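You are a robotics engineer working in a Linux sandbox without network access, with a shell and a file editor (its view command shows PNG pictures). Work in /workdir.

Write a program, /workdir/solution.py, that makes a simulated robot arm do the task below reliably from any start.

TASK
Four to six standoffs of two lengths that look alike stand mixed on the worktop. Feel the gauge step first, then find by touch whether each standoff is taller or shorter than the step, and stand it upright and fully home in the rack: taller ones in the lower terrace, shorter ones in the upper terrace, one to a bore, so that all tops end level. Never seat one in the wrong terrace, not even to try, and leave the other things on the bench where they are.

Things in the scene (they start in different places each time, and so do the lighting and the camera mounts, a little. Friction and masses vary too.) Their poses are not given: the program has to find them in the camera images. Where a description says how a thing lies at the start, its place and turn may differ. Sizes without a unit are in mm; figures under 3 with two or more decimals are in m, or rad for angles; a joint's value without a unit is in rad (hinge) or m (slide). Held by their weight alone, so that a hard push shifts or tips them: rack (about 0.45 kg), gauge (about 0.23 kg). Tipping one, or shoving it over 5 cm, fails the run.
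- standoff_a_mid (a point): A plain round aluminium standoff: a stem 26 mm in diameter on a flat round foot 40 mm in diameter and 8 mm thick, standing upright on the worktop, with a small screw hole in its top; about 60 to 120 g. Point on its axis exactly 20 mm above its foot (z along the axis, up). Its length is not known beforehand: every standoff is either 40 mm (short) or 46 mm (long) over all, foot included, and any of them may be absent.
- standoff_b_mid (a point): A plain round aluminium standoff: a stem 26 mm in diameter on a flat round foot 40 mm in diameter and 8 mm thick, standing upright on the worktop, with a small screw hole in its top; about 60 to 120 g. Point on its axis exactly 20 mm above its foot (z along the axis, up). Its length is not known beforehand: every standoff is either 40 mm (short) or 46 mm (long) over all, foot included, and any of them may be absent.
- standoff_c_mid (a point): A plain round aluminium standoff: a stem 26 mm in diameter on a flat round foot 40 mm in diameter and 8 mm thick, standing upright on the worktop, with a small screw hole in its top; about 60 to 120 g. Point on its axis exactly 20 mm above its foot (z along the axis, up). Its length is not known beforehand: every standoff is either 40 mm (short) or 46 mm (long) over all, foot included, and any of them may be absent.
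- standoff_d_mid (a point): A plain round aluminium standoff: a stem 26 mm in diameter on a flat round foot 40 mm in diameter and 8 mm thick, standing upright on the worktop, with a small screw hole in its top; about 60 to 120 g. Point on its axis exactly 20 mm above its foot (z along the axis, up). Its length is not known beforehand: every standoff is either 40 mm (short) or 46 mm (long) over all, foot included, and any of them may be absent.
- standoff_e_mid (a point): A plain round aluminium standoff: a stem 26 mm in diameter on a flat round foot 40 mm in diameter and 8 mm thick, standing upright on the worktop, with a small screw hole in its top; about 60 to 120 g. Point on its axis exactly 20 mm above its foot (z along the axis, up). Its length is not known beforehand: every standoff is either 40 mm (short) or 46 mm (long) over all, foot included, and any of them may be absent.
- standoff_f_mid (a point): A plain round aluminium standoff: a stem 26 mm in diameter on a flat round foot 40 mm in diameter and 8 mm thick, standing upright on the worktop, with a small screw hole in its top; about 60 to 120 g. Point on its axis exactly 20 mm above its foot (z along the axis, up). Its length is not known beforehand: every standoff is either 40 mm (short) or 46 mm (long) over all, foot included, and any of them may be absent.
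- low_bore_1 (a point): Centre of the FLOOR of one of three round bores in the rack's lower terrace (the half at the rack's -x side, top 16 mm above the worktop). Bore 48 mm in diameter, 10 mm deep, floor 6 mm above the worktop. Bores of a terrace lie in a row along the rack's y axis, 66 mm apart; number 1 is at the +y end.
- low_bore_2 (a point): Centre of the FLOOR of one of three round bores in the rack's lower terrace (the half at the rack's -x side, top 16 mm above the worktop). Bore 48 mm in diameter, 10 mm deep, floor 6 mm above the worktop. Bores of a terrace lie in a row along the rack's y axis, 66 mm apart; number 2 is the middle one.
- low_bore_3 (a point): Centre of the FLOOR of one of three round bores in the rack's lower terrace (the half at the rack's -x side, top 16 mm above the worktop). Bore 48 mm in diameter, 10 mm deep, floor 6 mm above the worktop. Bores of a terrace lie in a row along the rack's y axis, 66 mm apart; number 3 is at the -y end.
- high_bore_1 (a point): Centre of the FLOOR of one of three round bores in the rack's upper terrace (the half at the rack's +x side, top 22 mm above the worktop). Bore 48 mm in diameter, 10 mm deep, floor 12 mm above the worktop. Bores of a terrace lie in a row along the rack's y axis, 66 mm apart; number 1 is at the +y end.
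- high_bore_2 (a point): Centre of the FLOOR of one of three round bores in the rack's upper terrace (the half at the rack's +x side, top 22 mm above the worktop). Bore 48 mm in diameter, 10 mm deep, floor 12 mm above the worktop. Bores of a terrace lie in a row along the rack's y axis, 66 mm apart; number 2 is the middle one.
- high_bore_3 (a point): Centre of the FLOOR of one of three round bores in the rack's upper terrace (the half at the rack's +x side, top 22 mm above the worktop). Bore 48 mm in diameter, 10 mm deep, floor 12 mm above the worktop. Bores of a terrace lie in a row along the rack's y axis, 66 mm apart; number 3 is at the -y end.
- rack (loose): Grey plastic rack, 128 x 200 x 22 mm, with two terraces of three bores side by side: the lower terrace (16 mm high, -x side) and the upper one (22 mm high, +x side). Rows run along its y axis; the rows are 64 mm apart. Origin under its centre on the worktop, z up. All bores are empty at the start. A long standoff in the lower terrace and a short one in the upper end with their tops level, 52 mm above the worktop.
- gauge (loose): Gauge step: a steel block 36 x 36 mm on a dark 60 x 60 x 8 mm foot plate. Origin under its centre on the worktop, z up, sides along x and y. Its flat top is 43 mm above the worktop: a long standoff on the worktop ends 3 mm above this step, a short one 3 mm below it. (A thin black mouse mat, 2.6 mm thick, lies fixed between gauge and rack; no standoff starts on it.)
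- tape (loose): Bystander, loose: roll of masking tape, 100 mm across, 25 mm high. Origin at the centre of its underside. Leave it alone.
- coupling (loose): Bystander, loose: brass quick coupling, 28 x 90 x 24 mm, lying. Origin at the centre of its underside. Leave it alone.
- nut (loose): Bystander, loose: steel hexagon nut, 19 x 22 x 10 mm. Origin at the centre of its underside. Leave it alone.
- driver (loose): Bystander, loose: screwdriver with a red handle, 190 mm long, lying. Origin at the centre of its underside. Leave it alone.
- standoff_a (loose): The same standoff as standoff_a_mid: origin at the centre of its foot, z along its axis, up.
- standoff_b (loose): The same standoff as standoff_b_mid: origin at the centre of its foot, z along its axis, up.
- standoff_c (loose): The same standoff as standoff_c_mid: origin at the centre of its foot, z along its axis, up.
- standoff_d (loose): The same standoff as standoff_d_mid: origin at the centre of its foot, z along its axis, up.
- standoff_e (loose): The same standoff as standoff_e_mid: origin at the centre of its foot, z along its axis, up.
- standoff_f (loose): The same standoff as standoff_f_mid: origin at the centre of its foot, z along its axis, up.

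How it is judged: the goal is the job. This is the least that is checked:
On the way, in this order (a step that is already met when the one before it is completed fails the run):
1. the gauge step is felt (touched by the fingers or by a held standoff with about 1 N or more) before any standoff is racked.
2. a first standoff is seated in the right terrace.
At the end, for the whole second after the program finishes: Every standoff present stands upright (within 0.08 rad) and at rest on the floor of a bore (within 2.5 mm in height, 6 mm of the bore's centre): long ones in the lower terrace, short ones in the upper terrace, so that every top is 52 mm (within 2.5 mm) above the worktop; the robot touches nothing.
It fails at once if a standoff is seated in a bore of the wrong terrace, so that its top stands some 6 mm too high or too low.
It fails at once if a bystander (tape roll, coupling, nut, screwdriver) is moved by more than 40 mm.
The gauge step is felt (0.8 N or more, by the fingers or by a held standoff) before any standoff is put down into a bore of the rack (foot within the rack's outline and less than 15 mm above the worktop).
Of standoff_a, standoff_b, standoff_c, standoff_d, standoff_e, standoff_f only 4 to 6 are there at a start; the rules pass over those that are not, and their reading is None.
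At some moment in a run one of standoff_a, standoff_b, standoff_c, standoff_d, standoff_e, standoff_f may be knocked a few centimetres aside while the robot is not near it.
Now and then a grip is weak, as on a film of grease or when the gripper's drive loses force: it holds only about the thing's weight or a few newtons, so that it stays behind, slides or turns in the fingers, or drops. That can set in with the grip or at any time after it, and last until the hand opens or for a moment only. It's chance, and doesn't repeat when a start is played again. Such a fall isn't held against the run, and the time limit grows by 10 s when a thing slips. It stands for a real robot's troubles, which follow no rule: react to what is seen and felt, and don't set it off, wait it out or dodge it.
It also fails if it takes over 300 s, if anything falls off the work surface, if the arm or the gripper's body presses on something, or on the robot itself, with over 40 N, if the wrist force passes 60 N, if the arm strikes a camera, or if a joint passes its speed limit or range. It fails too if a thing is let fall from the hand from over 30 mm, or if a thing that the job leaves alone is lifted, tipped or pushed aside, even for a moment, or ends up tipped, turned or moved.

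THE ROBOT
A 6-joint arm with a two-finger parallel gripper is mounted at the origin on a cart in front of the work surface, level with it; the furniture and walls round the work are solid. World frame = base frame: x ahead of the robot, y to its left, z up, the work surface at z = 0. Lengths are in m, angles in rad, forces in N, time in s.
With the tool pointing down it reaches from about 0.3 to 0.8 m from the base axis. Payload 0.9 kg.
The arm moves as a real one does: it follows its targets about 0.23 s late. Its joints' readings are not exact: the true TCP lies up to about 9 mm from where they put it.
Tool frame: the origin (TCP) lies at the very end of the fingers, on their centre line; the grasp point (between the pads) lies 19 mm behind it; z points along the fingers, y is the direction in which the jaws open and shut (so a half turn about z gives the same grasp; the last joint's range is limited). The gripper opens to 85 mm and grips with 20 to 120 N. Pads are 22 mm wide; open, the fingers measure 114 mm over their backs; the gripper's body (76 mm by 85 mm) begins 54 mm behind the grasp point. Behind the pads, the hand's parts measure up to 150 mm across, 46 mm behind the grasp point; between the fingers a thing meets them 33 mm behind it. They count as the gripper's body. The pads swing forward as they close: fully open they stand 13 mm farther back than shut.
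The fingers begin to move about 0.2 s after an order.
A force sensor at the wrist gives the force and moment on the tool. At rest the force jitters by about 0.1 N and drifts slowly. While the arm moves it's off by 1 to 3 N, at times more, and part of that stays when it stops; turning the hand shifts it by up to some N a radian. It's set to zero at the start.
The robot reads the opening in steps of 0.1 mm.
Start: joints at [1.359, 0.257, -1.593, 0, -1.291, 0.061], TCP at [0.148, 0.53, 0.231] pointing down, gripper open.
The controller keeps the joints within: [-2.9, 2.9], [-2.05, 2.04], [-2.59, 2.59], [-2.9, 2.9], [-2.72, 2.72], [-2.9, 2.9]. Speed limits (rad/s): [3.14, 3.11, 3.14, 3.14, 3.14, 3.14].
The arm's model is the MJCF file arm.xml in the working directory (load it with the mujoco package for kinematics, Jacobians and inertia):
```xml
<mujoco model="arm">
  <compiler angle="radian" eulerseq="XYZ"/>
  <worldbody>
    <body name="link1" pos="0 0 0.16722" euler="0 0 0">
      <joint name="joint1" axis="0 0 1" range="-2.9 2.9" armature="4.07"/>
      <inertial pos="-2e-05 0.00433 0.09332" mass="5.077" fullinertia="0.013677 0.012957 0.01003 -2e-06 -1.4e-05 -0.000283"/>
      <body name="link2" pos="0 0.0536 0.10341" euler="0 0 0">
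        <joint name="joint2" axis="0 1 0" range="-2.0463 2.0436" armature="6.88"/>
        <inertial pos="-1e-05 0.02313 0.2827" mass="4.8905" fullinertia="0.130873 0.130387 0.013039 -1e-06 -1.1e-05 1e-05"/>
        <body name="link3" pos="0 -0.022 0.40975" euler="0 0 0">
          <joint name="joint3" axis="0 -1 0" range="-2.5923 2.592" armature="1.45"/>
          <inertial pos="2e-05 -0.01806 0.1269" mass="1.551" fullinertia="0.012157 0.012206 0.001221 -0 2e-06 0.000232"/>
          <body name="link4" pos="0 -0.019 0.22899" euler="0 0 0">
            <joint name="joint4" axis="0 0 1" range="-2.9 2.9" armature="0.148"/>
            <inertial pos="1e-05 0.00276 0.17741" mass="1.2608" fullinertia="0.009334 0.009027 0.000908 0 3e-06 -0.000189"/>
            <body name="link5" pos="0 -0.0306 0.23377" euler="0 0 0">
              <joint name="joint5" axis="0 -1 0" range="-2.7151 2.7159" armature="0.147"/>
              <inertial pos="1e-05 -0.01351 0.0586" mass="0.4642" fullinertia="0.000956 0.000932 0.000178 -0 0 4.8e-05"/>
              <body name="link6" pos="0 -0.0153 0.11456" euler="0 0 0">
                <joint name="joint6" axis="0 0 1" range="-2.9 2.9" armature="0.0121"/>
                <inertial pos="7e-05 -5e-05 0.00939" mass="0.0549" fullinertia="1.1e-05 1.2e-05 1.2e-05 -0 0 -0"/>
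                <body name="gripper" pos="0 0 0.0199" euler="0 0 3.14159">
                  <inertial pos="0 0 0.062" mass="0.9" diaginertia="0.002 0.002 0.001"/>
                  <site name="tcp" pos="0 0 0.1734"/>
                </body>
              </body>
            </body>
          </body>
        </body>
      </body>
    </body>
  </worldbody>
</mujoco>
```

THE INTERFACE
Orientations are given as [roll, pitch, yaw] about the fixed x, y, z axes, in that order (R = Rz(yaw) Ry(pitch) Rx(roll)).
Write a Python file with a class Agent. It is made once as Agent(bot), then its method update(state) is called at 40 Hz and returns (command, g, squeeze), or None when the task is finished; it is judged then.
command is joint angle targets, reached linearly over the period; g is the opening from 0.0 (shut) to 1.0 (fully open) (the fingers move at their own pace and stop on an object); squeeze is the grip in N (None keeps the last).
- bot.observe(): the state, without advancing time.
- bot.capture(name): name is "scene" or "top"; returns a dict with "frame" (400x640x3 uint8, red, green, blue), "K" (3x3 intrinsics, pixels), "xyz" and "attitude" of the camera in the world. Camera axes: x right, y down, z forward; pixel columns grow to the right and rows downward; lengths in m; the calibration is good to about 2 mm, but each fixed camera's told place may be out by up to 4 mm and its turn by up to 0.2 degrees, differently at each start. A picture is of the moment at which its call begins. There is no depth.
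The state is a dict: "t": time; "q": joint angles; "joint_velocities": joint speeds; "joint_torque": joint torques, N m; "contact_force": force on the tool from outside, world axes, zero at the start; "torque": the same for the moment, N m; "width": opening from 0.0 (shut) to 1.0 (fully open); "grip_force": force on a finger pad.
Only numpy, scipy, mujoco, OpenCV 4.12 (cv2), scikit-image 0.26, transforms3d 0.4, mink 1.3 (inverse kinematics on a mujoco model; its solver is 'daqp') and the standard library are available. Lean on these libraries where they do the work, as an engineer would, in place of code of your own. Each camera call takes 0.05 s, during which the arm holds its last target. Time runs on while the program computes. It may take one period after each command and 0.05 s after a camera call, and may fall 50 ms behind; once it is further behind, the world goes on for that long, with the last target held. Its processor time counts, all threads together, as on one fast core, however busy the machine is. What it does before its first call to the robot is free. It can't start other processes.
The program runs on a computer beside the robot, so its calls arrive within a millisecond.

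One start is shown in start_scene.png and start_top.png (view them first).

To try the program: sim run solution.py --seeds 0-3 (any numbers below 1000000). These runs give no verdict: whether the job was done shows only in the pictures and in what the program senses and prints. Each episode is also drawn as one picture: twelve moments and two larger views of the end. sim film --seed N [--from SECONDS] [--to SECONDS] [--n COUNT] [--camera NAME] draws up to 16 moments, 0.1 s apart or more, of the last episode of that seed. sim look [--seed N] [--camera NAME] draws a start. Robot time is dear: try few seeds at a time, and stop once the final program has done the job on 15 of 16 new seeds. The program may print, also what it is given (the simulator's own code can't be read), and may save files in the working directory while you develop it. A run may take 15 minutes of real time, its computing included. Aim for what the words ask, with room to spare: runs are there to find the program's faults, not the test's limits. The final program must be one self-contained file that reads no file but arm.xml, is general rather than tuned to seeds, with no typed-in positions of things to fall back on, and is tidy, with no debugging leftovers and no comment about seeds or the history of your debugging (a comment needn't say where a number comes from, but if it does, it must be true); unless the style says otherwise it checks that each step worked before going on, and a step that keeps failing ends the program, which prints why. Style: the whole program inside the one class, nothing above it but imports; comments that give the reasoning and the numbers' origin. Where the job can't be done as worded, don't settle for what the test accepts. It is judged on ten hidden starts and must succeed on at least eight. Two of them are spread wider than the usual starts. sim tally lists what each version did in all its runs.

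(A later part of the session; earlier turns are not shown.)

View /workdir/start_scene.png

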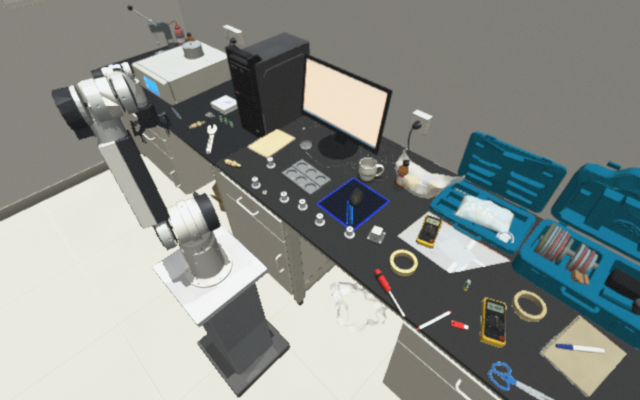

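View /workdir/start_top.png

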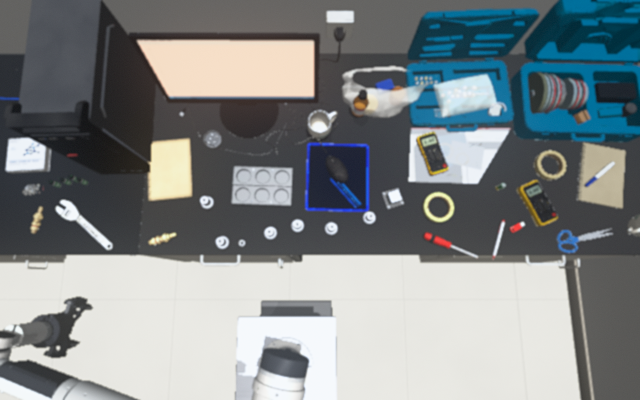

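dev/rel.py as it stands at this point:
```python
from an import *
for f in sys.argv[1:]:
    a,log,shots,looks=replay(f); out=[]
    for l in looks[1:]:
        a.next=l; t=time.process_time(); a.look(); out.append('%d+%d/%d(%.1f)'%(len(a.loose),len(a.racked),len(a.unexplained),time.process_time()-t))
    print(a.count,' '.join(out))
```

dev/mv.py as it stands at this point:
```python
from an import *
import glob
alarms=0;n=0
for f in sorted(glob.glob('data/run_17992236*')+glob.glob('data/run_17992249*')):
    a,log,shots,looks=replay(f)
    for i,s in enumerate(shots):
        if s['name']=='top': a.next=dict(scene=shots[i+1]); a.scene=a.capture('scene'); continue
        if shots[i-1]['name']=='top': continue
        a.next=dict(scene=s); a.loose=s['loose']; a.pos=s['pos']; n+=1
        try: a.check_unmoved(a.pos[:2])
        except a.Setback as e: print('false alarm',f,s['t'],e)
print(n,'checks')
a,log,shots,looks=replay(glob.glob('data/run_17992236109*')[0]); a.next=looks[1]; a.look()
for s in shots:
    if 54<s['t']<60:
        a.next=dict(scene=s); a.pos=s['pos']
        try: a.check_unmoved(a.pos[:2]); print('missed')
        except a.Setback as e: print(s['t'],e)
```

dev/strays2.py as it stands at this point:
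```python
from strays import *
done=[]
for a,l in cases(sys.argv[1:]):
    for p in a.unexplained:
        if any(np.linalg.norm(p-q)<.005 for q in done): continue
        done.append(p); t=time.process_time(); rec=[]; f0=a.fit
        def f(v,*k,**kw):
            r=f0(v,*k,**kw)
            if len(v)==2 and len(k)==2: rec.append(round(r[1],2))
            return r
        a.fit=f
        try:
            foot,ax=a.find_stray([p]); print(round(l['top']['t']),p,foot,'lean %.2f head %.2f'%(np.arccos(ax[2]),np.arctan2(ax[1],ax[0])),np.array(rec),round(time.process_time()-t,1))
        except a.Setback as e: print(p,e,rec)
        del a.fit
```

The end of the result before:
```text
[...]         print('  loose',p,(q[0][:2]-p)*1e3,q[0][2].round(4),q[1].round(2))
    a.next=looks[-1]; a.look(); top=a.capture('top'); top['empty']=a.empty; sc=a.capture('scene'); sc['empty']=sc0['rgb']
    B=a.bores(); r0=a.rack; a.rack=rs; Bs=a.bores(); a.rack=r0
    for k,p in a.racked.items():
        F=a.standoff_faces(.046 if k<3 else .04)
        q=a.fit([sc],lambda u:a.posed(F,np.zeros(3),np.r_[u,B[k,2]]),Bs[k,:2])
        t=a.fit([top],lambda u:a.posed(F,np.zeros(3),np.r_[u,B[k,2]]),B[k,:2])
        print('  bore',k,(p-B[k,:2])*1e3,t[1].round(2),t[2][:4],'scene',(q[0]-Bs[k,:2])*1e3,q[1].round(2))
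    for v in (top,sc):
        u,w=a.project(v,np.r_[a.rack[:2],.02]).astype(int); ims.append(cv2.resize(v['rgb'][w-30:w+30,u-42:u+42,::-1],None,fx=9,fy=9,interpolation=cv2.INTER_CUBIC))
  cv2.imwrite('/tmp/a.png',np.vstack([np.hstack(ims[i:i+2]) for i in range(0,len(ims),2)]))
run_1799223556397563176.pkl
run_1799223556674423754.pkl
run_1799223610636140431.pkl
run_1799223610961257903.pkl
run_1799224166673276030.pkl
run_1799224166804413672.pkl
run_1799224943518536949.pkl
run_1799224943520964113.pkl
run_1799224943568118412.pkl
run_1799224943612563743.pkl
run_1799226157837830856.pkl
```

```bash
cd /workdir && export OMP_NUM_THREADS=1; (python3 dev/rel.py data/run_17992236* data/run_17992241* > /tmp/r1 2>&1 & python3 dev/rel.py data/run_17992249* data/run_1799226* > /tmp/r2 2>&1 & python3 dev/mv.py > /tmp/r3 2>&1 & python3 dev/strays2.py data/run_1799226157837830856.pkl >/tmp/r4 2>&1; wait); tail -n 30 /tmp/r1 /tmp/r2 /tmp/r3 /tmp/r4
```

```text
==> /tmp/r1 <==
6 6+0/0(0.6) 5+1/0(0.5) 4+2/0(0.5) 3+3/0(0.5) 2+4/0(0.4) 1+5/0(0.3) 0+6/0(0.3)
4 4+0/0(0.8) 3+1/0(0.8) 2+2/0(0.8) 1+3/0(0.5) 0+4/0(0.4)
6 6+0/0(0.9) 5+0/2(0.9) 5+0/2(0.9) 5+0/2(1.0) 4+1/2(0.9) 4+1/2(1.0) 4+1/2(0.9) 3+1/5(1.6) 3+1/5(1.6) 3+1/5(1.5) 2+1/7(2.7) 2+1/7(2.8) 2+1/7(2.8) 1+0/9(3.5) 1+0/9(3.1) 1+0/9(3.2)
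5 5+0/0(0.6) 4+0/1(0.5) 5+0/0(0.5) 4+0/1(0.5) 5+0/0(0.5) 4+0/1(0.5) 5+0/0(0.5) 4+1/0(0.5) 4+1/0(0.5) 3+1/1(0.6) 4+1/0(0.7)

==> /tmp/r2 <==
4 4+0/0(0.7) 3+1/0(0.5) 4+0/0(0.5) 3+1/0(0.5) 2+2/0(0.5) 2+2/0(0.5) 1+3/0(0.5) 0+4/0(0.4)
6 6+0/0(0.6) 5+1/0(0.5) 4+2/0(0.5) 3+3/0(0.5) 3+3/0(0.6) 2+4/0(0.4) 1+5/0(0.4) 0+6/0(0.3)
5 5+0/0(0.5) 4+1/0(0.5) 3+2/0(0.5) 2+3/0(0.4) 1+4/0(0.5) 0+5/0(0.3)
6 6+0/0(0.7) 5+1/0(0.6) 5+1/0(0.5) 4+2/0(0.5) 3+3/0(0.5) 2+4/0(0.6) 1+5/0(0.4) 0+6/0(0.3)
6 6+0/0(1.0) 5+0/2(1.0) 6+0/0(1.0) 5+1/0(0.7) 5+1/0(0.8) 4+1/1(0.9) 5+1/0(1.0) 4+1/2(1.4) 5+1/0(1.0) 4+2/0(0.9) 4+2/0(0.9)

==> /tmp/r3 <==
85 checks
55.125 the standoff at [ 0.42 -0.05] has moved
59.125 the standoff at [ 0.42 -0.05] has moved

==> /tmp/r4 <==
56 [0.42  0.176] [0.428 0.154 0.02 ] lean 1.77 head 1.90 [0.13 0.13 0.13 0.47] 0.6
[0.486 0.122] a standoff is missing from the pictures [np.float64(0.28), np.float64(0.33), np.float64(0.19), np.float64(0.64)]
125 [0.47 0.18] [0.49  0.181 0.02 ] lean 1.77 head -3.04 [0.16 0.16 0.16 0.16] 0.7
170 [0.464 0.192] [0.471 0.17  0.02 ] lean 1.77 head 1.87 [0.14 0.14 0.14 0.14] 0.7
[0.428 0.08 ] a standoff is missing from the pictures [np.float64(0.85), np.float64(0.9), np.float64(0.77), np.float64(0.89)]
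```

```bash
cd /workdir && export OMP_NUM_THREADS=1; cat > dev/mv2.py <<'E'
import cv2
orig=cv2.matchTemplate; M=[]
def mt(*a):
    m=orig(*a); M.append(m[3:6,3:6].max()); return m
cv2.matchTemplate=mt
exec(open('dev/mv.py').read())
print(np.sort(M)[:12],len(M))
E
python3 dev/mv2.py; cat dev/mk.py; python3 dev/mk.py; sim run dev/run.py --seeds 106 2>&1 | tail -40
```

```text
85 checks
55.125 the standoff at [ 0.42 -0.05] has moved
59.125 the standoff at [ 0.42 -0.05] has moved
[0.076 0.131 0.844 0.846 0.861 0.881 0.886 0.891 0.894 0.896 0.901 0.902] 97
# builds dev/run.py: the solution plus logging
import sys
s=open('/workdir/solution.py').read().replace('class Agent:','class Base:')
s+='''

import pickle, time
class Agent(Base):
    def __init__(s,bot):
        s.log=[]; s.shots=[]; s.msgs=[]; s.name='/workdir/data/run_%d.pkl'%time.time_ns(); print(s.name); super().__init__(bot)
    def dump(s): pickle.dump((s.log,s.shots,s.msgs),open(s.name,'wb'))
    def capture(s,n):
        v=super().capture(n)
        s.shots.append(dict(name=n,t=s.state['t'],pos=s.pos.copy(),view=dict(v,rgb=v['rgb'].astype(np.uint8)),loose=list(getattr(s,'loose',[])),seated=dict(getattr(s,'racked',{}))))
        return v
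    def look(s):
        n=len(s.offsets); pred=None if s.let_go_at is None else s.let_go_at.copy(); super().look()
        B=s.bores()
        print('        look: loose',len(s.loose),'seated',{k:((p-B[k,:2])*1e3).round(1).tolist() for k,p in s.racked.items()},'offset',(s.offsets[-1][1]*1e3).round(1) if len(s.offsets)>n else None)
    def update(s,st):
        r=super().update(st)
        s.log.append(dict(st,cmd=s.pos.copy(),tcp=s.tcp(),hold=s.holding))
        if r is None: s.dump()
        return r
'''
if len(sys.argv)>1: s+=open(sys.argv[1]).read()
open('/workdir/dev/run.py','w').write(s)
seed 106: ran (192.07 s, 13.12 s of it while the program computed)
  peaks (forces smoothed over 0.04 s; joint_speed as a share of its limit): {'wrist_N': 26.44, 'joint_speed': 0.59}
  printed:
    /workdir/data/run_1799228330165156077.pkl
    [  0.0 s] 5 standoffs; rack at [ 0.597  0.077 -0.008], gauge at [ 0.538 -0.381 -0.096]
    [ 12.8 s] gauge step felt: 43.1 mm
            look: loose 5 seated {} offset [5.7 7. ]
    [ 44.8 s] terraces felt: 15.9 and 22.1 mm
    [ 49.8 s] setback: the standoff at [ 0.445 -0.054] has moved
            look: loose 5 seated {} offset None
    [ 56.2 s] standoff at [ 0.508 -0.03 ] ends +3.1 mm from the step
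    [ 71.8 s] let go in bore 3 of the lower terrace, +0.1 mm from the expected depth
            look: loose 4 seated {2: [-1.5, 0.4]} offset [7.6 6.7]
    [ 83.0 s] standoff at [ 0.455 -0.147] ends +3.1 mm from the step
    [ 99.3 s] let go in bore 2 of the lower terrace, -0.0 mm from the expected depth
            look: loose 3 seated {1: [0.0, 0.0], 2: [-1.5, 0.4]} offset [6.5 7.4]
    [111.5 s] standoff at [ 0.397 -0.273] ends -2.9 mm from the step
    [127.8 s] let go in bore 3 of the upper terrace, +0.1 mm from the expected depth
            look: loose 2 seated {1: [0.0, 0.0], 2: [-1.5, 0.4], 5: [0.5, 0.2]} offset [6.8 7.2]
    [136.7 s] standoff at [ 0.456 -0.444] ends -3.0 mm from the step
    [155.2 s] let go in bore 2 of the upper terrace, -0.0 mm from the expected depth
            look: loose 1 seated {1: [0.0, 0.0], 2: [-1.5, 0.4], 4: [0.5, 0.1], 5: [0.5, 0.2]} offset [5.9 7.6]
    [161.5 s] standoff at [0.484 0.077] ends +3.0 mm from the step
    [176.8 s] let go in bore 1 of the lower terrace, -3.7 mm from the expected depth
            look: loose 0 seated {0: [-0.4, -0.1], 1: [0.0, 0.0], 2: [-1.5, 0.4], 4: [0.5, 0.1], 5: [0.5, 0.2]} offset [5.9 7.9]
    [184.1 s] the standoff in bore 1 of the lower terrace is home
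            look: loose 0 seated {0: [-0.8, -0.3], 1: [0.0, 0.0], 2: [-1.5, 0.4], 4: [0.5, 0.1], 5: [0.4, 0.2]} offset None
    [186.2 s] done: all 5 standoffs are seated
seed 106 drawn, picture: /workdir/pics/film_103_106.png
1 run
```

View /workdir/pics/film_103_106.png

```bash
cd /workdir && awk 'length>100{print FILENAME": "FNR": "length}' solution.py; python3 -m pyflakes solution.py 2>&1 | head; python3 - <<'E'
import re
s=open('solution.py').read()
for n in set(re.findall(r'def (\w+)',s))|set(re.findall(r'self\.(\w+)',s))|set(re.findall(r'\b([A-Z_]{2,})\b',s)):
    if len(re.findall(r'\b'+n+r'\b',s))<2: print('once:',n)
E
cat dev/ends.py; ls pics | tail -20
```

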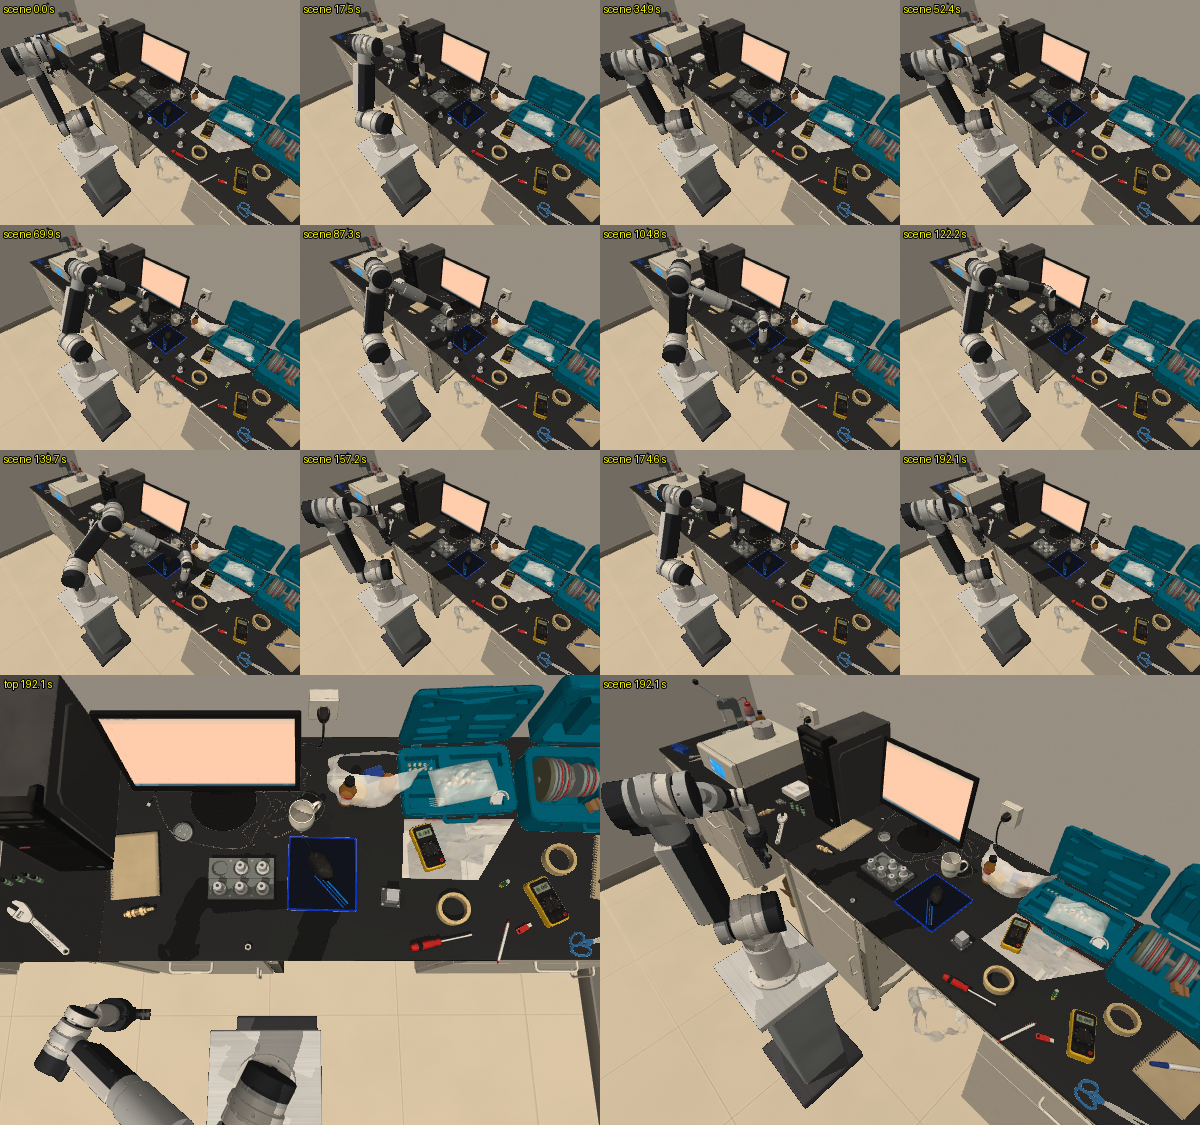

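```text
once: INTER_AREA
once: MORPH_ELLIPSE
once: TM_CCOEFF_NORMED
once: __init__
once: INTER_LINEAR
once: TCP
import cv2,sys,glob,numpy as np
ims=[]
for s in sys.argv[1:]:
    f=sorted(glob.glob('/workdir/pics/film_*_%s.png'%s),key=lambda n:int(n.split('_')[1]))[-1]; im=cv2.imread(f)
    a=np.hstack([im[830:975,110:500],im[815:960,800:1010]]); a=cv2.resize(a,None,fx=1.6,fy=1.6,interpolation=cv2.INTER_CUBIC)
    a=(255*(a/255.)**.7).astype(np.uint8); cv2.putText(a,s,(4,18),0,.6,(0,255,255),2); ims.append(a)
cv2.imwrite('/tmp/e.png',np.vstack([np.hstack(ims[i:i+2]) for i in range(0,len(ims),2)]))
film_22_1.png
film_24_0.png
film_24_1.png
film_26_0.png
film_26_1.png
film_28_2.png
film_28_3.png
film_32_4.png
film_32_5.png
film_32_6.png
film_32_7.png
film_33_2.png
film_37_100.png
film_37_101.png
film_37_102.png
film_37_103.png
film_41_104.png
film_41_105.png
film_41_107.png
part_0_1.png
```

```bash
cd /workdir && cp solution.py dev/v3.py && md5sum solution.py && sim run solution.py --seeds 300-303 2>&1 | tee dev/f300.txt
```

```text
71d35fecfdabb1d44707713b3101c35e  solution.py
seed 300: ran (188.32 s, 5.02 s of it while the program computed)
  peaks (forces smoothed over 0.04 s; joint_speed as a share of its limit): {'wrist_N': 16.85, 'joint_speed': 0.58}
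  printed:
    [  0.0 s] 6 standoffs; rack at [ 0.57   0.162 -0.141], gauge at [ 0.481 -0.317 -0.306]
    [ 12.1 s] gauge step felt: 43.1 mm
    [ 32.9 s] terraces felt: 16.0 and 22.2 mm
    [ 40.2 s] standoff at [0.438 0.101] ends +3.1 mm from the step
    [ 54.9 s] let go in bore 3 of the lower terrace, -0.0 mm from the expected depth
    [ 64.9 s] standoff at [0.441 0.248] ends -3.0 mm from the step
    [ 79.4 s] let go in bore 1 of the upper terrace, +5.5 mm from the expected depth
    [ 86.8 s] the standoff in bore 1 of the upper terrace is home
    [ 94.1 s] standoff at [ 0.5   -0.006] ends -3.0 mm from the step
    [109.1 s] let go in bore 2 of the upper terrace, -0.0 mm from the expected depth
    [114.4 s] standoff at [0.401 0.334] ends +3.0 mm from the step
    [130.3 s] let go in bore 2 of the lower terrace, +0.1 mm from the expected depth
    [140.6 s] standoff at [ 0.419 -0.072] ends +3.1 mm from the step
    [157.6 s] let go in bore 1 of the lower terrace, -0.7 mm from the expected depth
    [168.2 s] standoff at [ 0.43  -0.208] ends -3.0 mm from the step
    [184.4 s] let go in bore 3 of the upper terrace, -0.5 mm from the expected depth
    [186.7 s] done: all 6 standoffs are seated
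seed 301: ran (167.92 s, 7.97 s of it while the program computed)
  peaks (forces smoothed over 0.04 s; joint_speed as a share of its limit): {'wrist_N': 15.75, 'joint_speed': 0.53}
  printed:
    [  0.0 s] 5 standoffs; rack at [ 0.598  0.087 -0.198], gauge at [ 0.576 -0.366  0.001]
    [ 13.0 s] gauge step felt: 43.1 mm
    [ 35.4 s] terraces felt: 15.8 and 22.0 mm
    [ 42.8 s] standoff at [0.477 0.11 ] ends +3.1 mm from the step
    [ 57.5 s] let go in bore 2 of the lower terrace, +0.0 mm from the expected depth
    [ 68.6 s] standoff at [ 0.439 -0.059] ends -2.9 mm from the step
    [ 84.7 s] let go in bore 3 of the upper terrace, +0.0 mm from the expected depth
    [ 92.4 s] standoff at [ 0.444 -0.154] ends +3.1 mm from the step
    [108.1 s] let go in bore 3 of the lower terrace, -0.4 mm from the expected depth
    [114.6 s] standoff at [0.397 0.292] ends -2.9 mm from the step
    [131.0 s] let go in bore 2 of the upper terrace, +0.1 mm from the expected depth
    [143.3 s] standoff at [ 0.46  -0.357] ends +3.1 mm from the step
    [162.2 s] let go in bore 1 of the lower terrace, -0.0 mm from the expected depth
    [164.4 s] done: all 5 standoffs are seated
seed 302: ran (197.62 s, 6.35 s of it while the program computed)
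  peaks (forces smoothed over 0.04 s; joint_speed as a share of its limit): {'wrist_N': 16.81, 'joint_speed': 0.58}
  printed:
    [  0.0 s] 6 standoffs; rack at [0.575 0.093 0.12 ], gauge at [ 0.536 -0.342 -0.326]
    [ 13.4 s] gauge step felt: 43.1 mm
    [ 34.0 s] terraces felt: 15.8 and 22.0 mm
    [ 41.2 s] standoff at [0.437 0.052] ends +3.1 mm from the step
    [ 56.6 s] let go in bore 2 of the lower terrace, +0.1 mm from the expected depth
    [ 62.6 s] standoff at [0.518 0.24 ] ends +3.0 mm from the step
    [ 79.3 s] let go in bore 1 of the lower terrace, +0.1 mm from the expected depth
    [ 85.5 s] standoff at [0.418 0.207] ends -3.0 mm from the step
    [ 99.9 s] let go in bore 1 of the upper terrace, +4.6 mm from the expected depth
    [107.3 s] the standoff in bore 1 of the upper terrace is home
    [114.5 s] standoff at [ 0.447 -0.065] ends -3.0 mm from the step
    [129.8 s] let go in bore 2 of the upper terrace, +0.0 mm from the expected depth
    [140.7 s] standoff at [ 0.452 -0.188] ends +3.0 mm from the step
    [156.7 s] let go in bore 3 of the lower terrace, -0.0 mm from the expected depth
    [168.6 s] standoff at [ 0.453 -0.289] ends -3.0 mm from the step
    [185.8 s] let go in bore 3 of the upper terrace, -3.8 mm from the expected depth
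    [193.7 s] the standoff in bore 3 of the upper terrace is home
    [196.1 s] done: all 6 standoffs are seated
seed 303: ran (164.41 s, 8.91 s of it while the program computed)
  peaks (forces smoothed over 0.04 s; joint_speed as a share of its limit): {'wrist_N': 16.28, 'joint_speed': 0.61}
  printed:
    [  0.0 s] 5 standoffs; rack at [0.578 0.135 0.124], gauge at [ 0.541 -0.354  0.35 ]
    [ 12.7 s] gauge step felt: 43.1 mm
    [ 33.4 s] terraces felt: 15.8 and 22.0 mm
    [ 41.0 s] standoff at [0.435 0.096] ends +3.1 mm from the step
    [ 56.5 s] let go in bore 2 of the lower terrace, +0.1 mm from the expected depth
    [ 65.7 s] standoff at [0.421 0.263] ends +3.1 mm from the step
    [ 80.9 s] let go in bore 1 of the lower terrace, +0.1 mm from the expected depth
    [ 86.9 s] standoff at [ 0.433 -0.04 ] ends +3.1 mm from the step
    [102.2 s] let go in bore 3 of the lower terrace, +0.0 mm from the expected depth
    [109.3 s] standoff at [ 0.434 -0.105] ends -2.9 mm from the step
    [124.9 s] let go in bore 3 of the upper terrace, +0.1 mm from the expected depth
    [137.9 s] standoff at [ 0.453 -0.247] ends -3.0 mm from the step
    [157.2 s] let go in bore 2 of the upper terrace, +0.0 mm from the expected depth
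    [159.4 s] done: all 5 standoffs are seated
seed 300 drawn, picture: /workdir/pics/film_107_300.png
seed 301 drawn, picture: /workdir/pics/film_107_301.png
seed 302 drawn, picture: /workdir/pics/film_107_302.png
seed 303 drawn, picture: /workdir/pics/film_107_303.png
4 run
```

```bash
cd /workdir && sim tally | tail -3; python3 dev/ends.py 300 301 302 303; sim run solution.py --seeds 304-307 2>&1 | tee dev/f304.txt
```

View /tmp/e.png

```text
version 9, solution.py: 8 runs, on seeds 100-107; peak wrist force 26 N, highest fall 0 mm, largest shift of a thing to be left alone 0 mm
version 10, dev/run.py: 1 runs, on seeds 106; peak wrist force 26 N, highest fall 0 mm, largest shift of a thing to be left alone 0 mm
version 11, solution.py as it stands: 4 runs, on seeds 300-303; peak wrist force 17 N, highest fall 0 mm, largest shift of a thing to be left alone 0 mm
seed 304: ran (191.57 s, 4.82 s of it while the program computed)
  peaks (forces smoothed over 0.04 s; joint_speed as a share of its limit): {'wrist_N': 17.09, 'joint_speed': 0.59}
  printed:
    [  0.0 s] 6 standoffs; rack at [ 0.607  0.092 -0.092], gauge at [ 0.574 -0.363 -0.193]
    [ 12.3 s] gauge step felt: 43.1 mm
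    [ 33.5 s] terraces felt: 15.8 and 22.0 mm
    [ 40.1 s] standoff at [0.485 0.206] ends +3.0 mm from the step
    [ 55.5 s] let go in bore 1 of the lower terrace, +0.1 mm from the expected depth
    [ 66.5 s] standoff at [0.423 0.027] ends -2.9 mm from the step
    [ 81.7 s] let go in bore 3 of the upper terrace, +0.1 mm from the expected depth
    [ 87.5 s] standoff at [0.405 0.164] ends +3.1 mm from the step
    [103.0 s] let go in bore 2 of the lower terrace, +0.1 mm from the expected depth
    [110.6 s] standoff at [ 0.455 -0.067] ends -2.9 mm from the step
    [128.5 s] let go in bore 2 of the upper terrace, -0.0 mm from the expected depth
    [139.6 s] standoff at [ 0.413 -0.155] ends -2.9 mm from the step
    [157.8 s] let go in bore 1 of the upper terrace, +0.0 mm from the expected depth
    [169.7 s] standoff at [ 0.395 -0.332] ends +3.1 mm from the step
    [187.4 s] let go in bore 3 of the lower terrace, -0.0 mm from the expected depth
    [189.9 s] done: all 6 standoffs are seated
seed 305: ran (145.86 s, 8.06 s of it while the program computed)
  peaks (forces smoothed over 0.04 s; joint_speed as a share of its limit): {'wrist_N': 24.97, 'joint_speed': 0.59}
  printed:
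    [  0.0 s] 4 standoffs; rack at [0.583 0.065 0.166], gauge at [ 0.557 -0.375  0.103]
    [ 14.2 s] gauge step felt: 43.1 mm
    [ 44.0 s] terraces felt: 15.8 and 22.0 mm
    [ 51.8 s] standoff at [0.483 0.038] ends -2.9 mm from the step
    [ 68.0 s] let go in bore 2 of the upper terrace, -0.0 mm from the expected depth
    [ 74.8 s] standoff at [ 0.491 -0.04 ] ends +3.1 mm from the step
    [ 89.6 s] let go in bore 3 of the lower terrace, -0.4 mm from the expected depth
    [ 96.1 s] standoff at [0.407 0.25 ] ends -3.0 mm from the step
    [111.2 s] let go in bore 1 of the upper terrace, +0.1 mm from the expected depth
    [122.7 s] standoff at [ 0.389 -0.221] ends +3.1 mm from the step
    [139.5 s] let go in bore 2 of the lower terrace, -0.0 mm from the expected depth
    [141.8 s] done: all 4 standoffs are seated
seed 306: ran (172.77 s, 6.14 s of it while the program computed)
  peaks (forces smoothed over 0.04 s; joint_speed as a share of its limit): {'wrist_N': 15.05, 'joint_speed': 0.57}
  printed:
    [  0.0 s] 5 standoffs; rack at [ 0.587  0.176 -0.124], gauge at [ 0.501 -0.339  0.098]
    [ 13.2 s] gauge step felt: 43.1 mm
    [ 33.8 s] terraces felt: 16.0 and 22.2 mm
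    [ 42.3 s] standoff at [0.445 0.123] ends -2.9 mm from the step
    [ 57.5 s] let go in bore 3 of the upper terrace, +0.1 mm from the expected depth
    [ 68.4 s] standoff at [ 0.537 -0.001] ends +3.0 mm from the step
    [ 83.4 s] let go in bore 3 of the lower terrace, +0.1 mm from the expected depth
    [ 95.0 s] standoff at [ 0.407 -0.131] ends -2.9 mm from the step
    [112.1 s] let go in bore 2 of the upper terrace, -0.1 mm from the expected depth
    [118.7 s] standoff at [ 0.427 -0.198] ends +3.1 mm from the step
    [136.3 s] let go in bore 2 of the lower terrace, -0.0 mm from the expected depth
    [147.5 s] standoff at [ 0.415 -0.34 ] ends -3.0 mm from the step
    [167.4 s] let go in bore 1 of the upper terrace, +0.0 mm from the expected depth
    [169.7 s] done: all 5 standoffs are seated
seed 307: ran (169.32 s, 8.84 s of it while the program computed)
  peaks (forces smoothed over 0.04 s; joint_speed as a share of its limit): {'wrist_N': 26.93, 'joint_speed': 0.6}
  printed:
    [  0.0 s] 5 standoffs; rack at [0.576 0.11  0.276], gauge at [ 0.555 -0.419 -0.194]
    [ 13.9 s] gauge step felt: 43.1 mm
    [ 41.9 s] terraces felt: 15.8 and 21.9 mm
    [ 48.8 s] standoff at [0.469 0.111] ends +3.1 mm from the step
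    [ 63.4 s] let go in bore 2 of the lower terrace, -0.0 mm from the expected depth
    [ 70.2 s] standoff at [0.459 0.046] ends -2.9 mm from the step
    [ 86.5 s] let go in bore 2 of the upper terrace, +0.1 mm from the expected depth
    [ 97.3 s] standoff at [ 0.493 -0.022] ends -3.0 mm from the step
    [113.2 s] let go in bore 3 of the upper terrace, +0.0 mm from the expected depth
    [123.6 s] standoff at [ 0.428 -0.091] ends +3.1 mm from the step
    [139.3 s] let go in bore 3 of the lower terrace, +0.1 mm from the expected depth
    [146.1 s] standoff at [ 0.404 -0.238] ends +3.1 mm from the step
    [163.8 s] let go in bore 1 of the lower terrace, +0.0 mm from the expected depth
    [165.9 s] done: all 5 standoffs are seated
seed 304 drawn, picture: /workdir/pics/film_111_304.png
seed 305 drawn, picture: /workdir/pics/film_111_305.png
seed 306 drawn, picture: /workdir/pics/film_111_306.png
seed 307 drawn, picture: /workdir/pics/film_111_307.png
4 run
```

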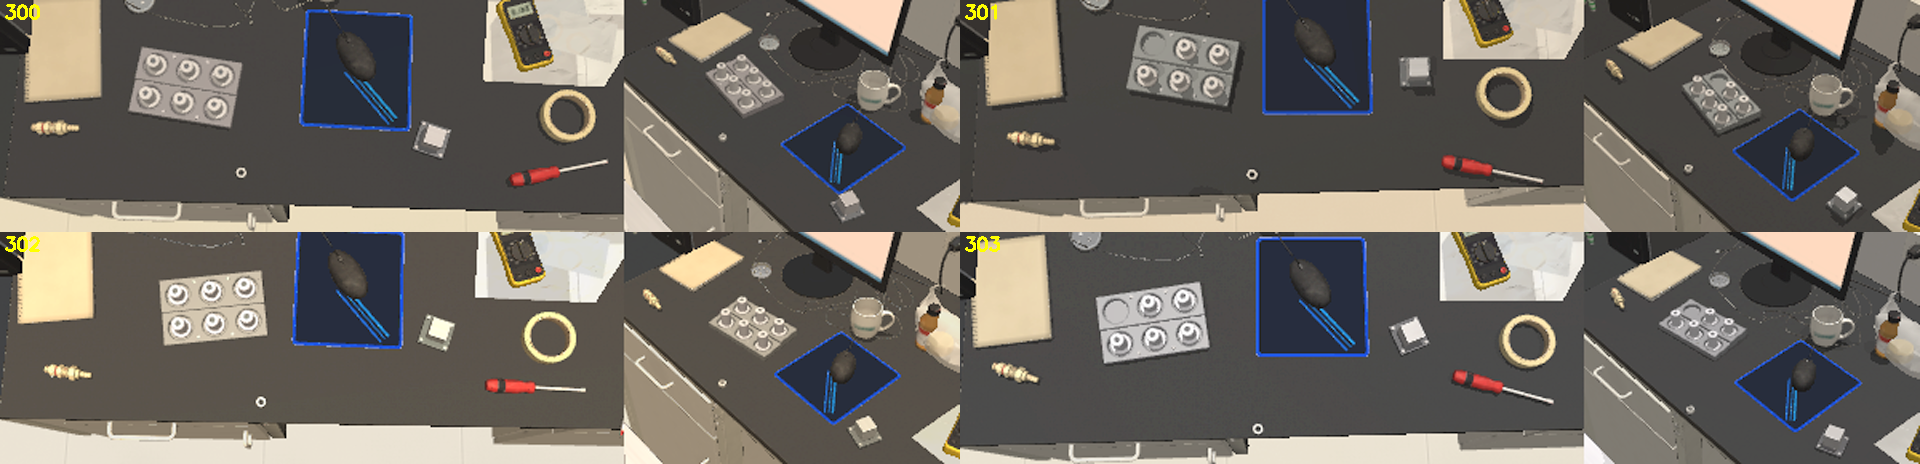

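```bash
cd /workdir && sim run solution.py --seeds 308-311 2>&1 | tee dev/f308.txt
```

```text
seed 308: ran (187.15 s, 8.97 s of it while the program computed)
  peaks (forces smoothed over 0.04 s; joint_speed as a share of its limit): {'wrist_N': 16.07, 'joint_speed': 0.55}
  printed:
    [  0.0 s] 5 standoffs; rack at [ 0.546  0.166 -0.048], gauge at [ 0.46  -0.329 -0.293]
    [ 13.2 s] gauge step felt: 43.1 mm
    [ 34.0 s] terraces felt: 16.0 and 22.2 mm
    [ 37.2 s] standoff at [0.427 0.281] ends +2.9 mm from the step
    [ 52.4 s] let go in bore 1 of the lower terrace, +0.3 mm from the expected depth
    [ 63.0 s] standoff at [0.443 0.007] ends -3.0 mm from the step
    [ 70.8 s] setback: the standoff slipped out of the fingers
    [ 78.0 s] standoff at [0.438 0.008] ends -3.0 mm from the step
    [ 92.8 s] let go in bore 3 of the upper terrace, +0.1 mm from the expected depth
    [103.0 s] standoff at [ 0.392 -0.21 ] ends +3.1 mm from the step
    [123.3 s] let go in bore 2 of the lower terrace, -0.1 mm from the expected depth
    [130.7 s] standoff at [ 0.395 -0.261] ends -2.9 mm from the step
    [150.4 s] let go in bore 2 of the upper terrace, +0.1 mm from the expected depth
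    [161.1 s] standoff at [ 0.531 -0.399] ends +3.0 mm from the step
    [180.5 s] let go in bore 3 of the lower terrace, +0.0 mm from the expected depth
    [182.6 s] done: all 5 standoffs are seated
seed 309: ran (206.27 s, 6.42 s of it while the program computed)
  peaks (forces smoothed over 0.04 s; joint_speed as a share of its limit): {'wrist_N': 15.74, 'joint_speed': 0.58}
  printed:
    [  0.0 s] 6 standoffs; rack at [0.615 0.098 0.2  ], gauge at [ 0.575 -0.343  0.273]
    [ 13.8 s] gauge step felt: 43.0 mm
    [ 34.7 s] terraces felt: 15.8 and 22.0 mm
    [ 41.3 s] standoff at [0.477 0.048] ends +3.1 mm from the step
    [ 49.5 s] setback: the standoff slipped out of the fingers
    [ 56.4 s] standoff at [0.45  0.075] ends +3.1 mm from the step
    [ 71.4 s] let go in bore 2 of the lower terrace, +0.0 mm from the expected depth
    [ 77.3 s] standoff at [0.482 0.225] ends +3.1 mm from the step
    [ 92.4 s] let go in bore 1 of the lower terrace, +0.1 mm from the expected depth
    [103.3 s] standoff at [0.43  0.137] ends -2.9 mm from the step
    [118.6 s] let go in bore 1 of the upper terrace, +0.1 mm from the expected depth
    [124.9 s] standoff at [ 0.457 -0.053] ends +3.1 mm from the step
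    [140.2 s] let go in bore 3 of the lower terrace, +0.0 mm from the expected depth
    [152.1 s] standoff at [ 0.394 -0.301] ends -3.0 mm from the step
    [171.3 s] let go in bore 2 of the upper terrace, -0.0 mm from the expected depth
    [184.4 s] standoff at [ 0.492 -0.367] ends -3.0 mm from the step
    [202.1 s] let go in bore 3 of the upper terrace, +0.0 mm from the expected depth
    [204.7 s] done: all 6 standoffs are seated
seed 310: ran (173.41 s, 8.56 s of it while the program computed)
  peaks (forces smoothed over 0.04 s; joint_speed as a share of its limit): {'wrist_N': 16.78, 'joint_speed': 0.57}
  printed:
    [  0.0 s] 5 standoffs; rack at [0.61  0.165 0.004], gauge at [ 0.545 -0.337 -0.363]
    [ 14.2 s] gauge step felt: 43.1 mm
    [ 35.1 s] terraces felt: 16.0 and 22.1 mm
    [ 43.6 s] standoff at [0.473 0.087] ends -3.0 mm from the step
    [ 58.8 s] let go in bore 3 of the upper terrace, +0.1 mm from the expected depth
    [ 64.8 s] standoff at [0.428 0.193] ends +3.1 mm from the step
    [ 80.3 s] let go in bore 2 of the lower terrace, +0.1 mm from the expected depth
    [ 91.0 s] standoff at [ 0.409 -0.113] ends +3.1 mm from the step
    [107.3 s] let go in bore 3 of the lower terrace, -0.0 mm from the expected depth
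    [115.6 s] standoff at [ 0.395 -0.242] ends -2.9 mm from the step
    [135.3 s] let go in bore 2 of the upper terrace, -0.0 mm from the expected depth
    [148.1 s] standoff at [ 0.463 -0.274] ends -3.0 mm from the step
    [167.7 s] let go in bore 1 of the upper terrace, +0.0 mm from the expected depth
    [170.0 s] done: all 5 standoffs are seated
seed 311: ran (189.75 s, 6.38 s of it while the program computed)
  peaks (forces smoothed over 0.04 s; joint_speed as a share of its limit): {'wrist_N': 15.28, 'joint_speed': 0.59}
  printed:
    [  0.0 s] 6 standoffs; rack at [0.577 0.177 0.18 ], gauge at [ 0.549 -0.37   0.297]
    [ 12.0 s] gauge step felt: 43.1 mm
    [ 32.8 s] terraces felt: 15.8 and 22.0 mm
    [ 41.1 s] standoff at [0.46  0.126] ends -2.9 mm from the step
    [ 56.9 s] let go in bore 2 of the upper terrace, +0.1 mm from the expected depth
    [ 63.8 s] standoff at [0.429 0.213] ends -3.0 mm from the step
    [ 79.0 s] let go in bore 1 of the upper terrace, +0.1 mm from the expected depth
    [ 85.5 s] standoff at [ 0.435 -0.09 ] ends +3.1 mm from the step
    [101.4 s] let go in bore 3 of the lower terrace, +0.0 mm from the expected depth
    [113.6 s] standoff at [ 0.413 -0.199] ends -2.9 mm from the step
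    [130.2 s] let go in bore 3 of the upper terrace, -0.0 mm from the expected depth
    [137.8 s] standoff at [ 0.4  -0.27] ends +3.1 mm from the step
    [155.9 s] let go in bore 2 of the lower terrace, -0.0 mm from the expected depth
    [166.7 s] standoff at [ 0.452 -0.336] ends +3.0 mm from the step
    [186.0 s] let go in bore 1 of the lower terrace, +0.0 mm from the expected depth
    [188.0 s] done: all 6 standoffs are seated
seed 308 drawn, picture: /workdir/pics/film_115_308.png
seed 309 drawn, picture: /workdir/pics/film_115_309.png
seed 310 drawn, picture: /workdir/pics/film_115_310.png
seed 311 drawn, picture: /workdir/pics/film_115_311.png
4 run
```

```bash
cd /workdir && sim run solution.py --seeds 312-315 2>&1 | tee dev/f312.txt; python3 dev/ends.py 304 305 306 307 308 309 310 311 312 313 314 315; sim tally | tail -3; md5sum solution.py
```

View /tmp/e.png

```text
seed 312: ran (204.29 s, 5.82 s of it while the program computed)
  peaks (forces smoothed over 0.04 s; joint_speed as a share of its limit): {'wrist_N': 13.5, 'joint_speed': 0.61}
  printed:
    [  0.0 s] 6 standoffs; rack at [0.598 0.158 0.022], gauge at [ 0.535 -0.333 -0.261]
    [ 13.0 s] gauge step felt: 43.1 mm
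    [ 33.8 s] terraces felt: 16.0 and 22.1 mm
    [ 41.9 s] standoff at [0.446 0.184] ends +3.1 mm from the step
    [ 57.4 s] let go in bore 2 of the lower terrace, +0.1 mm from the expected depth
    [ 64.0 s] standoff at [0.449 0.033] ends -2.9 mm from the step
    [ 79.3 s] let go in bore 3 of the upper terrace, -0.3 mm from the expected depth
    [ 91.1 s] standoff at [0.443 0.306] ends -3.0 mm from the step
    [ 98.9 s] setback: the standoff slipped out of the fingers
    [105.5 s] standoff at [0.439 0.304] ends -3.0 mm from the step
    [121.3 s] let go in bore 2 of the upper terrace, +0.1 mm from the expected depth
    [128.2 s] standoff at [ 0.438 -0.072] ends +3.1 mm from the step
    [144.0 s] let go in bore 3 of the lower terrace, -0.1 mm from the expected depth
    [155.6 s] standoff at [ 0.463 -0.195] ends -2.9 mm from the step
    [174.6 s] let go in bore 1 of the upper terrace, +0.0 mm from the expected depth
    [181.5 s] standoff at [ 0.403 -0.308] ends +3.1 mm from the step
    [200.6 s] let go in bore 1 of the lower terrace, +0.0 mm from the expected depth
    [202.7 s] done: all 6 standoffs are seated
seed 313: ran (154.8 s, 8.62 s of it while the program computed)
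  peaks (forces smoothed over 0.04 s; joint_speed as a share of its limit): {'wrist_N': 15.48, 'joint_speed': 0.56}
  printed:
    [  0.0 s] 4 standoffs; rack at [ 0.559  0.159 -0.239], gauge at [ 0.53  -0.343 -0.24 ]
    [ 13.9 s] gauge step felt: 43.1 mm
    [ 34.8 s] terraces felt: 15.8 and 22.0 mm
    [ 43.0 s] standoff at [0.446 0.028] ends -3.0 mm from the step
    [ 57.5 s] let go in bore 3 of the upper terrace, +0.1 mm from the expected depth
    [ 64.7 s] standoff at [0.464 0.27 ] ends -3.0 mm from the step
    [ 72.5 s] setback: the standoff slipped out of the fingers
    [ 84.4 s] standoff at [ 0.443 -0.235] ends -3.0 mm from the step
    [102.0 s] let go in bore 2 of the upper terrace, +0.0 mm from the expected depth
    [109.1 s] standoff at [ 0.408 -0.31 ] ends +3.1 mm from the step
    [126.8 s] let go in bore 3 of the lower terrace, -0.0 mm from the expected depth
    [133.4 s] standoff at [0.463 0.269] ends -3.0 mm from the step
    [148.6 s] let go in bore 1 of the upper terrace, +0.1 mm from the expected depth
    [150.8 s] done: all 4 standoffs are seated
seed 314: ran (156.77 s, 6.52 s of it while the program computed)
  peaks (forces smoothed over 0.04 s; joint_speed as a share of its limit): {'wrist_N': 16.31, 'joint_speed': 0.6}
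  printed:
    [  0.0 s] 5 standoffs; rack at [ 0.57   0.093 -0.188], gauge at [ 0.49  -0.426  0.104]
    [ 11.8 s] gauge step felt: 43.1 mm
    [ 32.6 s] terraces felt: 15.8 and 22.0 mm
    [ 40.6 s] standoff at [0.466 0.164] ends -3.0 mm from the step
    [ 55.9 s] let go in bore 1 of the upper terrace, +0.0 mm from the expected depth
    [ 65.9 s] standoff at [0.435 0.02 ] ends +3.1 mm from the step
    [ 80.7 s] let go in bore 3 of the lower terrace, -0.0 mm from the expected depth
    [ 88.3 s] standoff at [ 0.471 -0.06 ] ends -3.0 mm from the step
    [103.3 s] let go in bore 2 of the upper terrace, +0.0 mm from the expected depth
    [114.4 s] standoff at [ 0.479 -0.177] ends -3.0 mm from the step
    [129.2 s] let go in bore 3 of the upper terrace, +0.1 mm from the expected depth
    [134.7 s] standoff at [0.396 0.323] ends +3.0 mm from the step
    [150.9 s] let go in bore 2 of the lower terrace, +0.1 mm from the expected depth
    [153.2 s] done: all 5 standoffs are seated
seed 315: ran (189.5 s, 5.22 s of it while the program computed)
  peaks (forces smoothed over 0.04 s; joint_speed as a share of its limit): {'wrist_N': 17.14, 'joint_speed': 0.54}
  printed:
    [  0.0 s] 6 standoffs; rack at [0.573 0.161 0.27 ], gauge at [ 0.553 -0.371 -0.341]
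    [ 12.5 s] gauge step felt: 43.1 mm
    [ 33.5 s] terraces felt: 15.9 and 22.0 mm
    [ 42.2 s] standoff at [0.412 0.14 ] ends -2.9 mm from the step
    [ 58.5 s] let go in bore 2 of the upper terrace, +0.2 mm from the expected depth
    [ 64.7 s] standoff at [0.393 0.274] ends -3.0 mm from the step
    [ 81.0 s] let go in bore 1 of the upper terrace, +0.2 mm from the expected depth
    [ 87.8 s] standoff at [ 0.418 -0.041] ends +3.1 mm from the step
    [103.3 s] let go in bore 3 of the lower terrace, -0.0 mm from the expected depth
    [110.2 s] standoff at [ 0.457 -0.106] ends +3.1 mm from the step
    [126.6 s] let go in bore 2 of the lower terrace, -0.0 mm from the expected depth
    [136.9 s] standoff at [ 0.395 -0.149] ends +3.1 mm from the step
    [155.5 s] let go in bore 1 of the lower terrace, -0.1 mm from the expected depth
    [166.7 s] standoff at [ 0.47 -0.31] ends -3.0 mm from the step
    [185.5 s] let go in bore 3 of the upper terrace, +0.1 mm from the expected depth
    [187.9 s] done: all 6 standoffs are seated
seed 312 drawn, picture: /workdir/pics/film_119_312.png
seed 313 drawn, picture: /workdir/pics/film_119_313.png
seed 314 drawn, picture: /workdir/pics/film_119_314.png
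seed 315 drawn, picture: /workdir/pics/film_119_315.png
4 run
version 9, solution.py: 8 runs, on seeds 100-107; peak wrist force 26 N, highest fall 0 mm, largest shift of a thing to be left alone 0 mm
version 10, dev/run.py: 1 runs, on seeds 106; peak wrist force 26 N, highest fall 0 mm, largest shift of a thing to be left alone 0 mm
version 11, solution.py as it stands: 16 runs, on seeds 300-315; peak wrist force 27 N, highest fall 0 mm, largest shift of a thing to be left alone 0 mm
71d35fecfdabb1d44707713b3101c35e  solution.py
```

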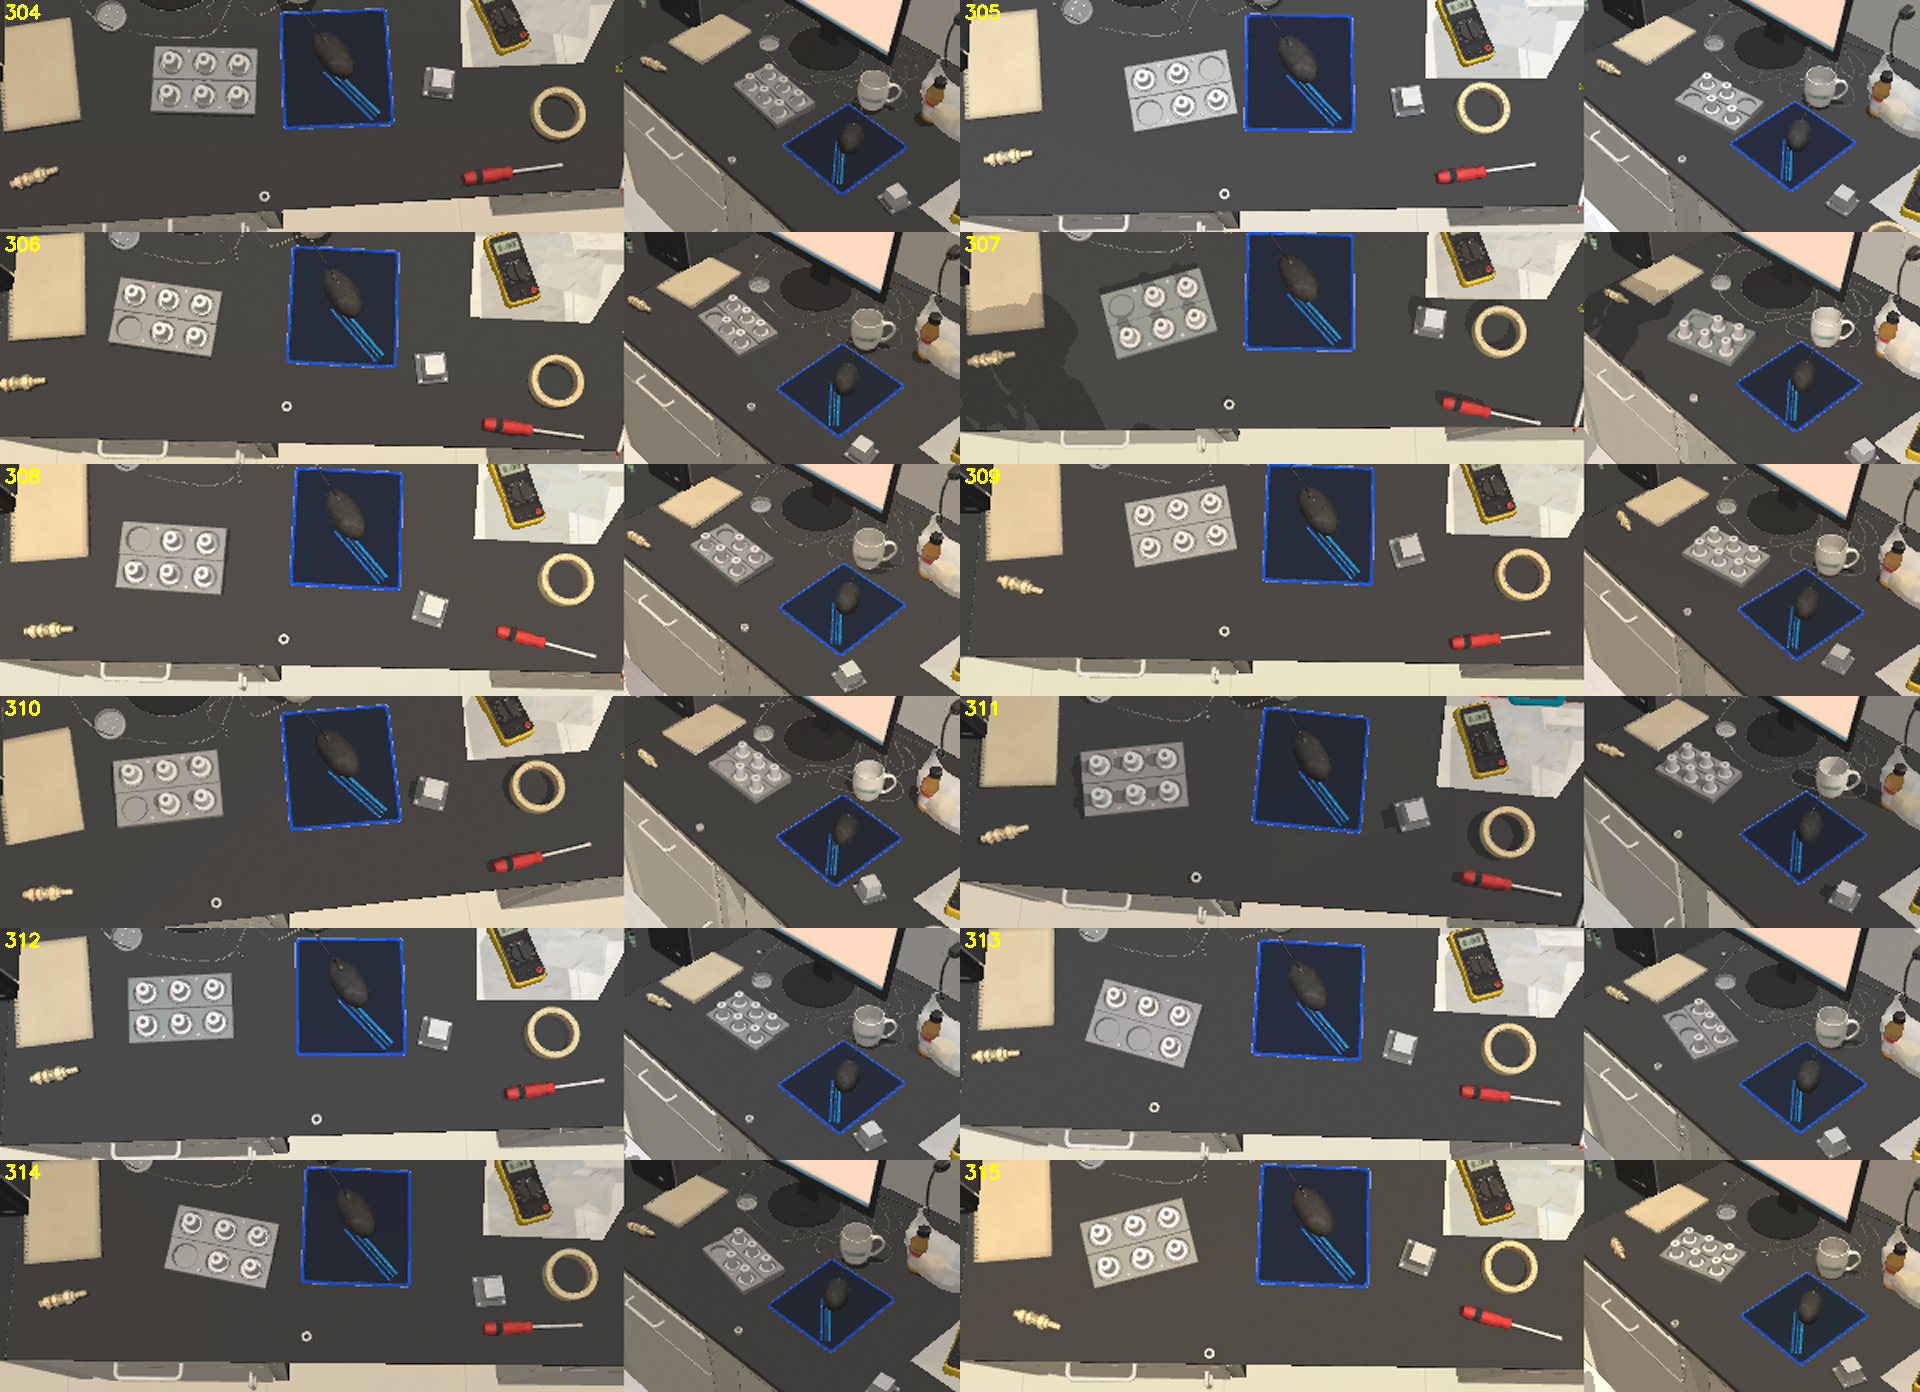

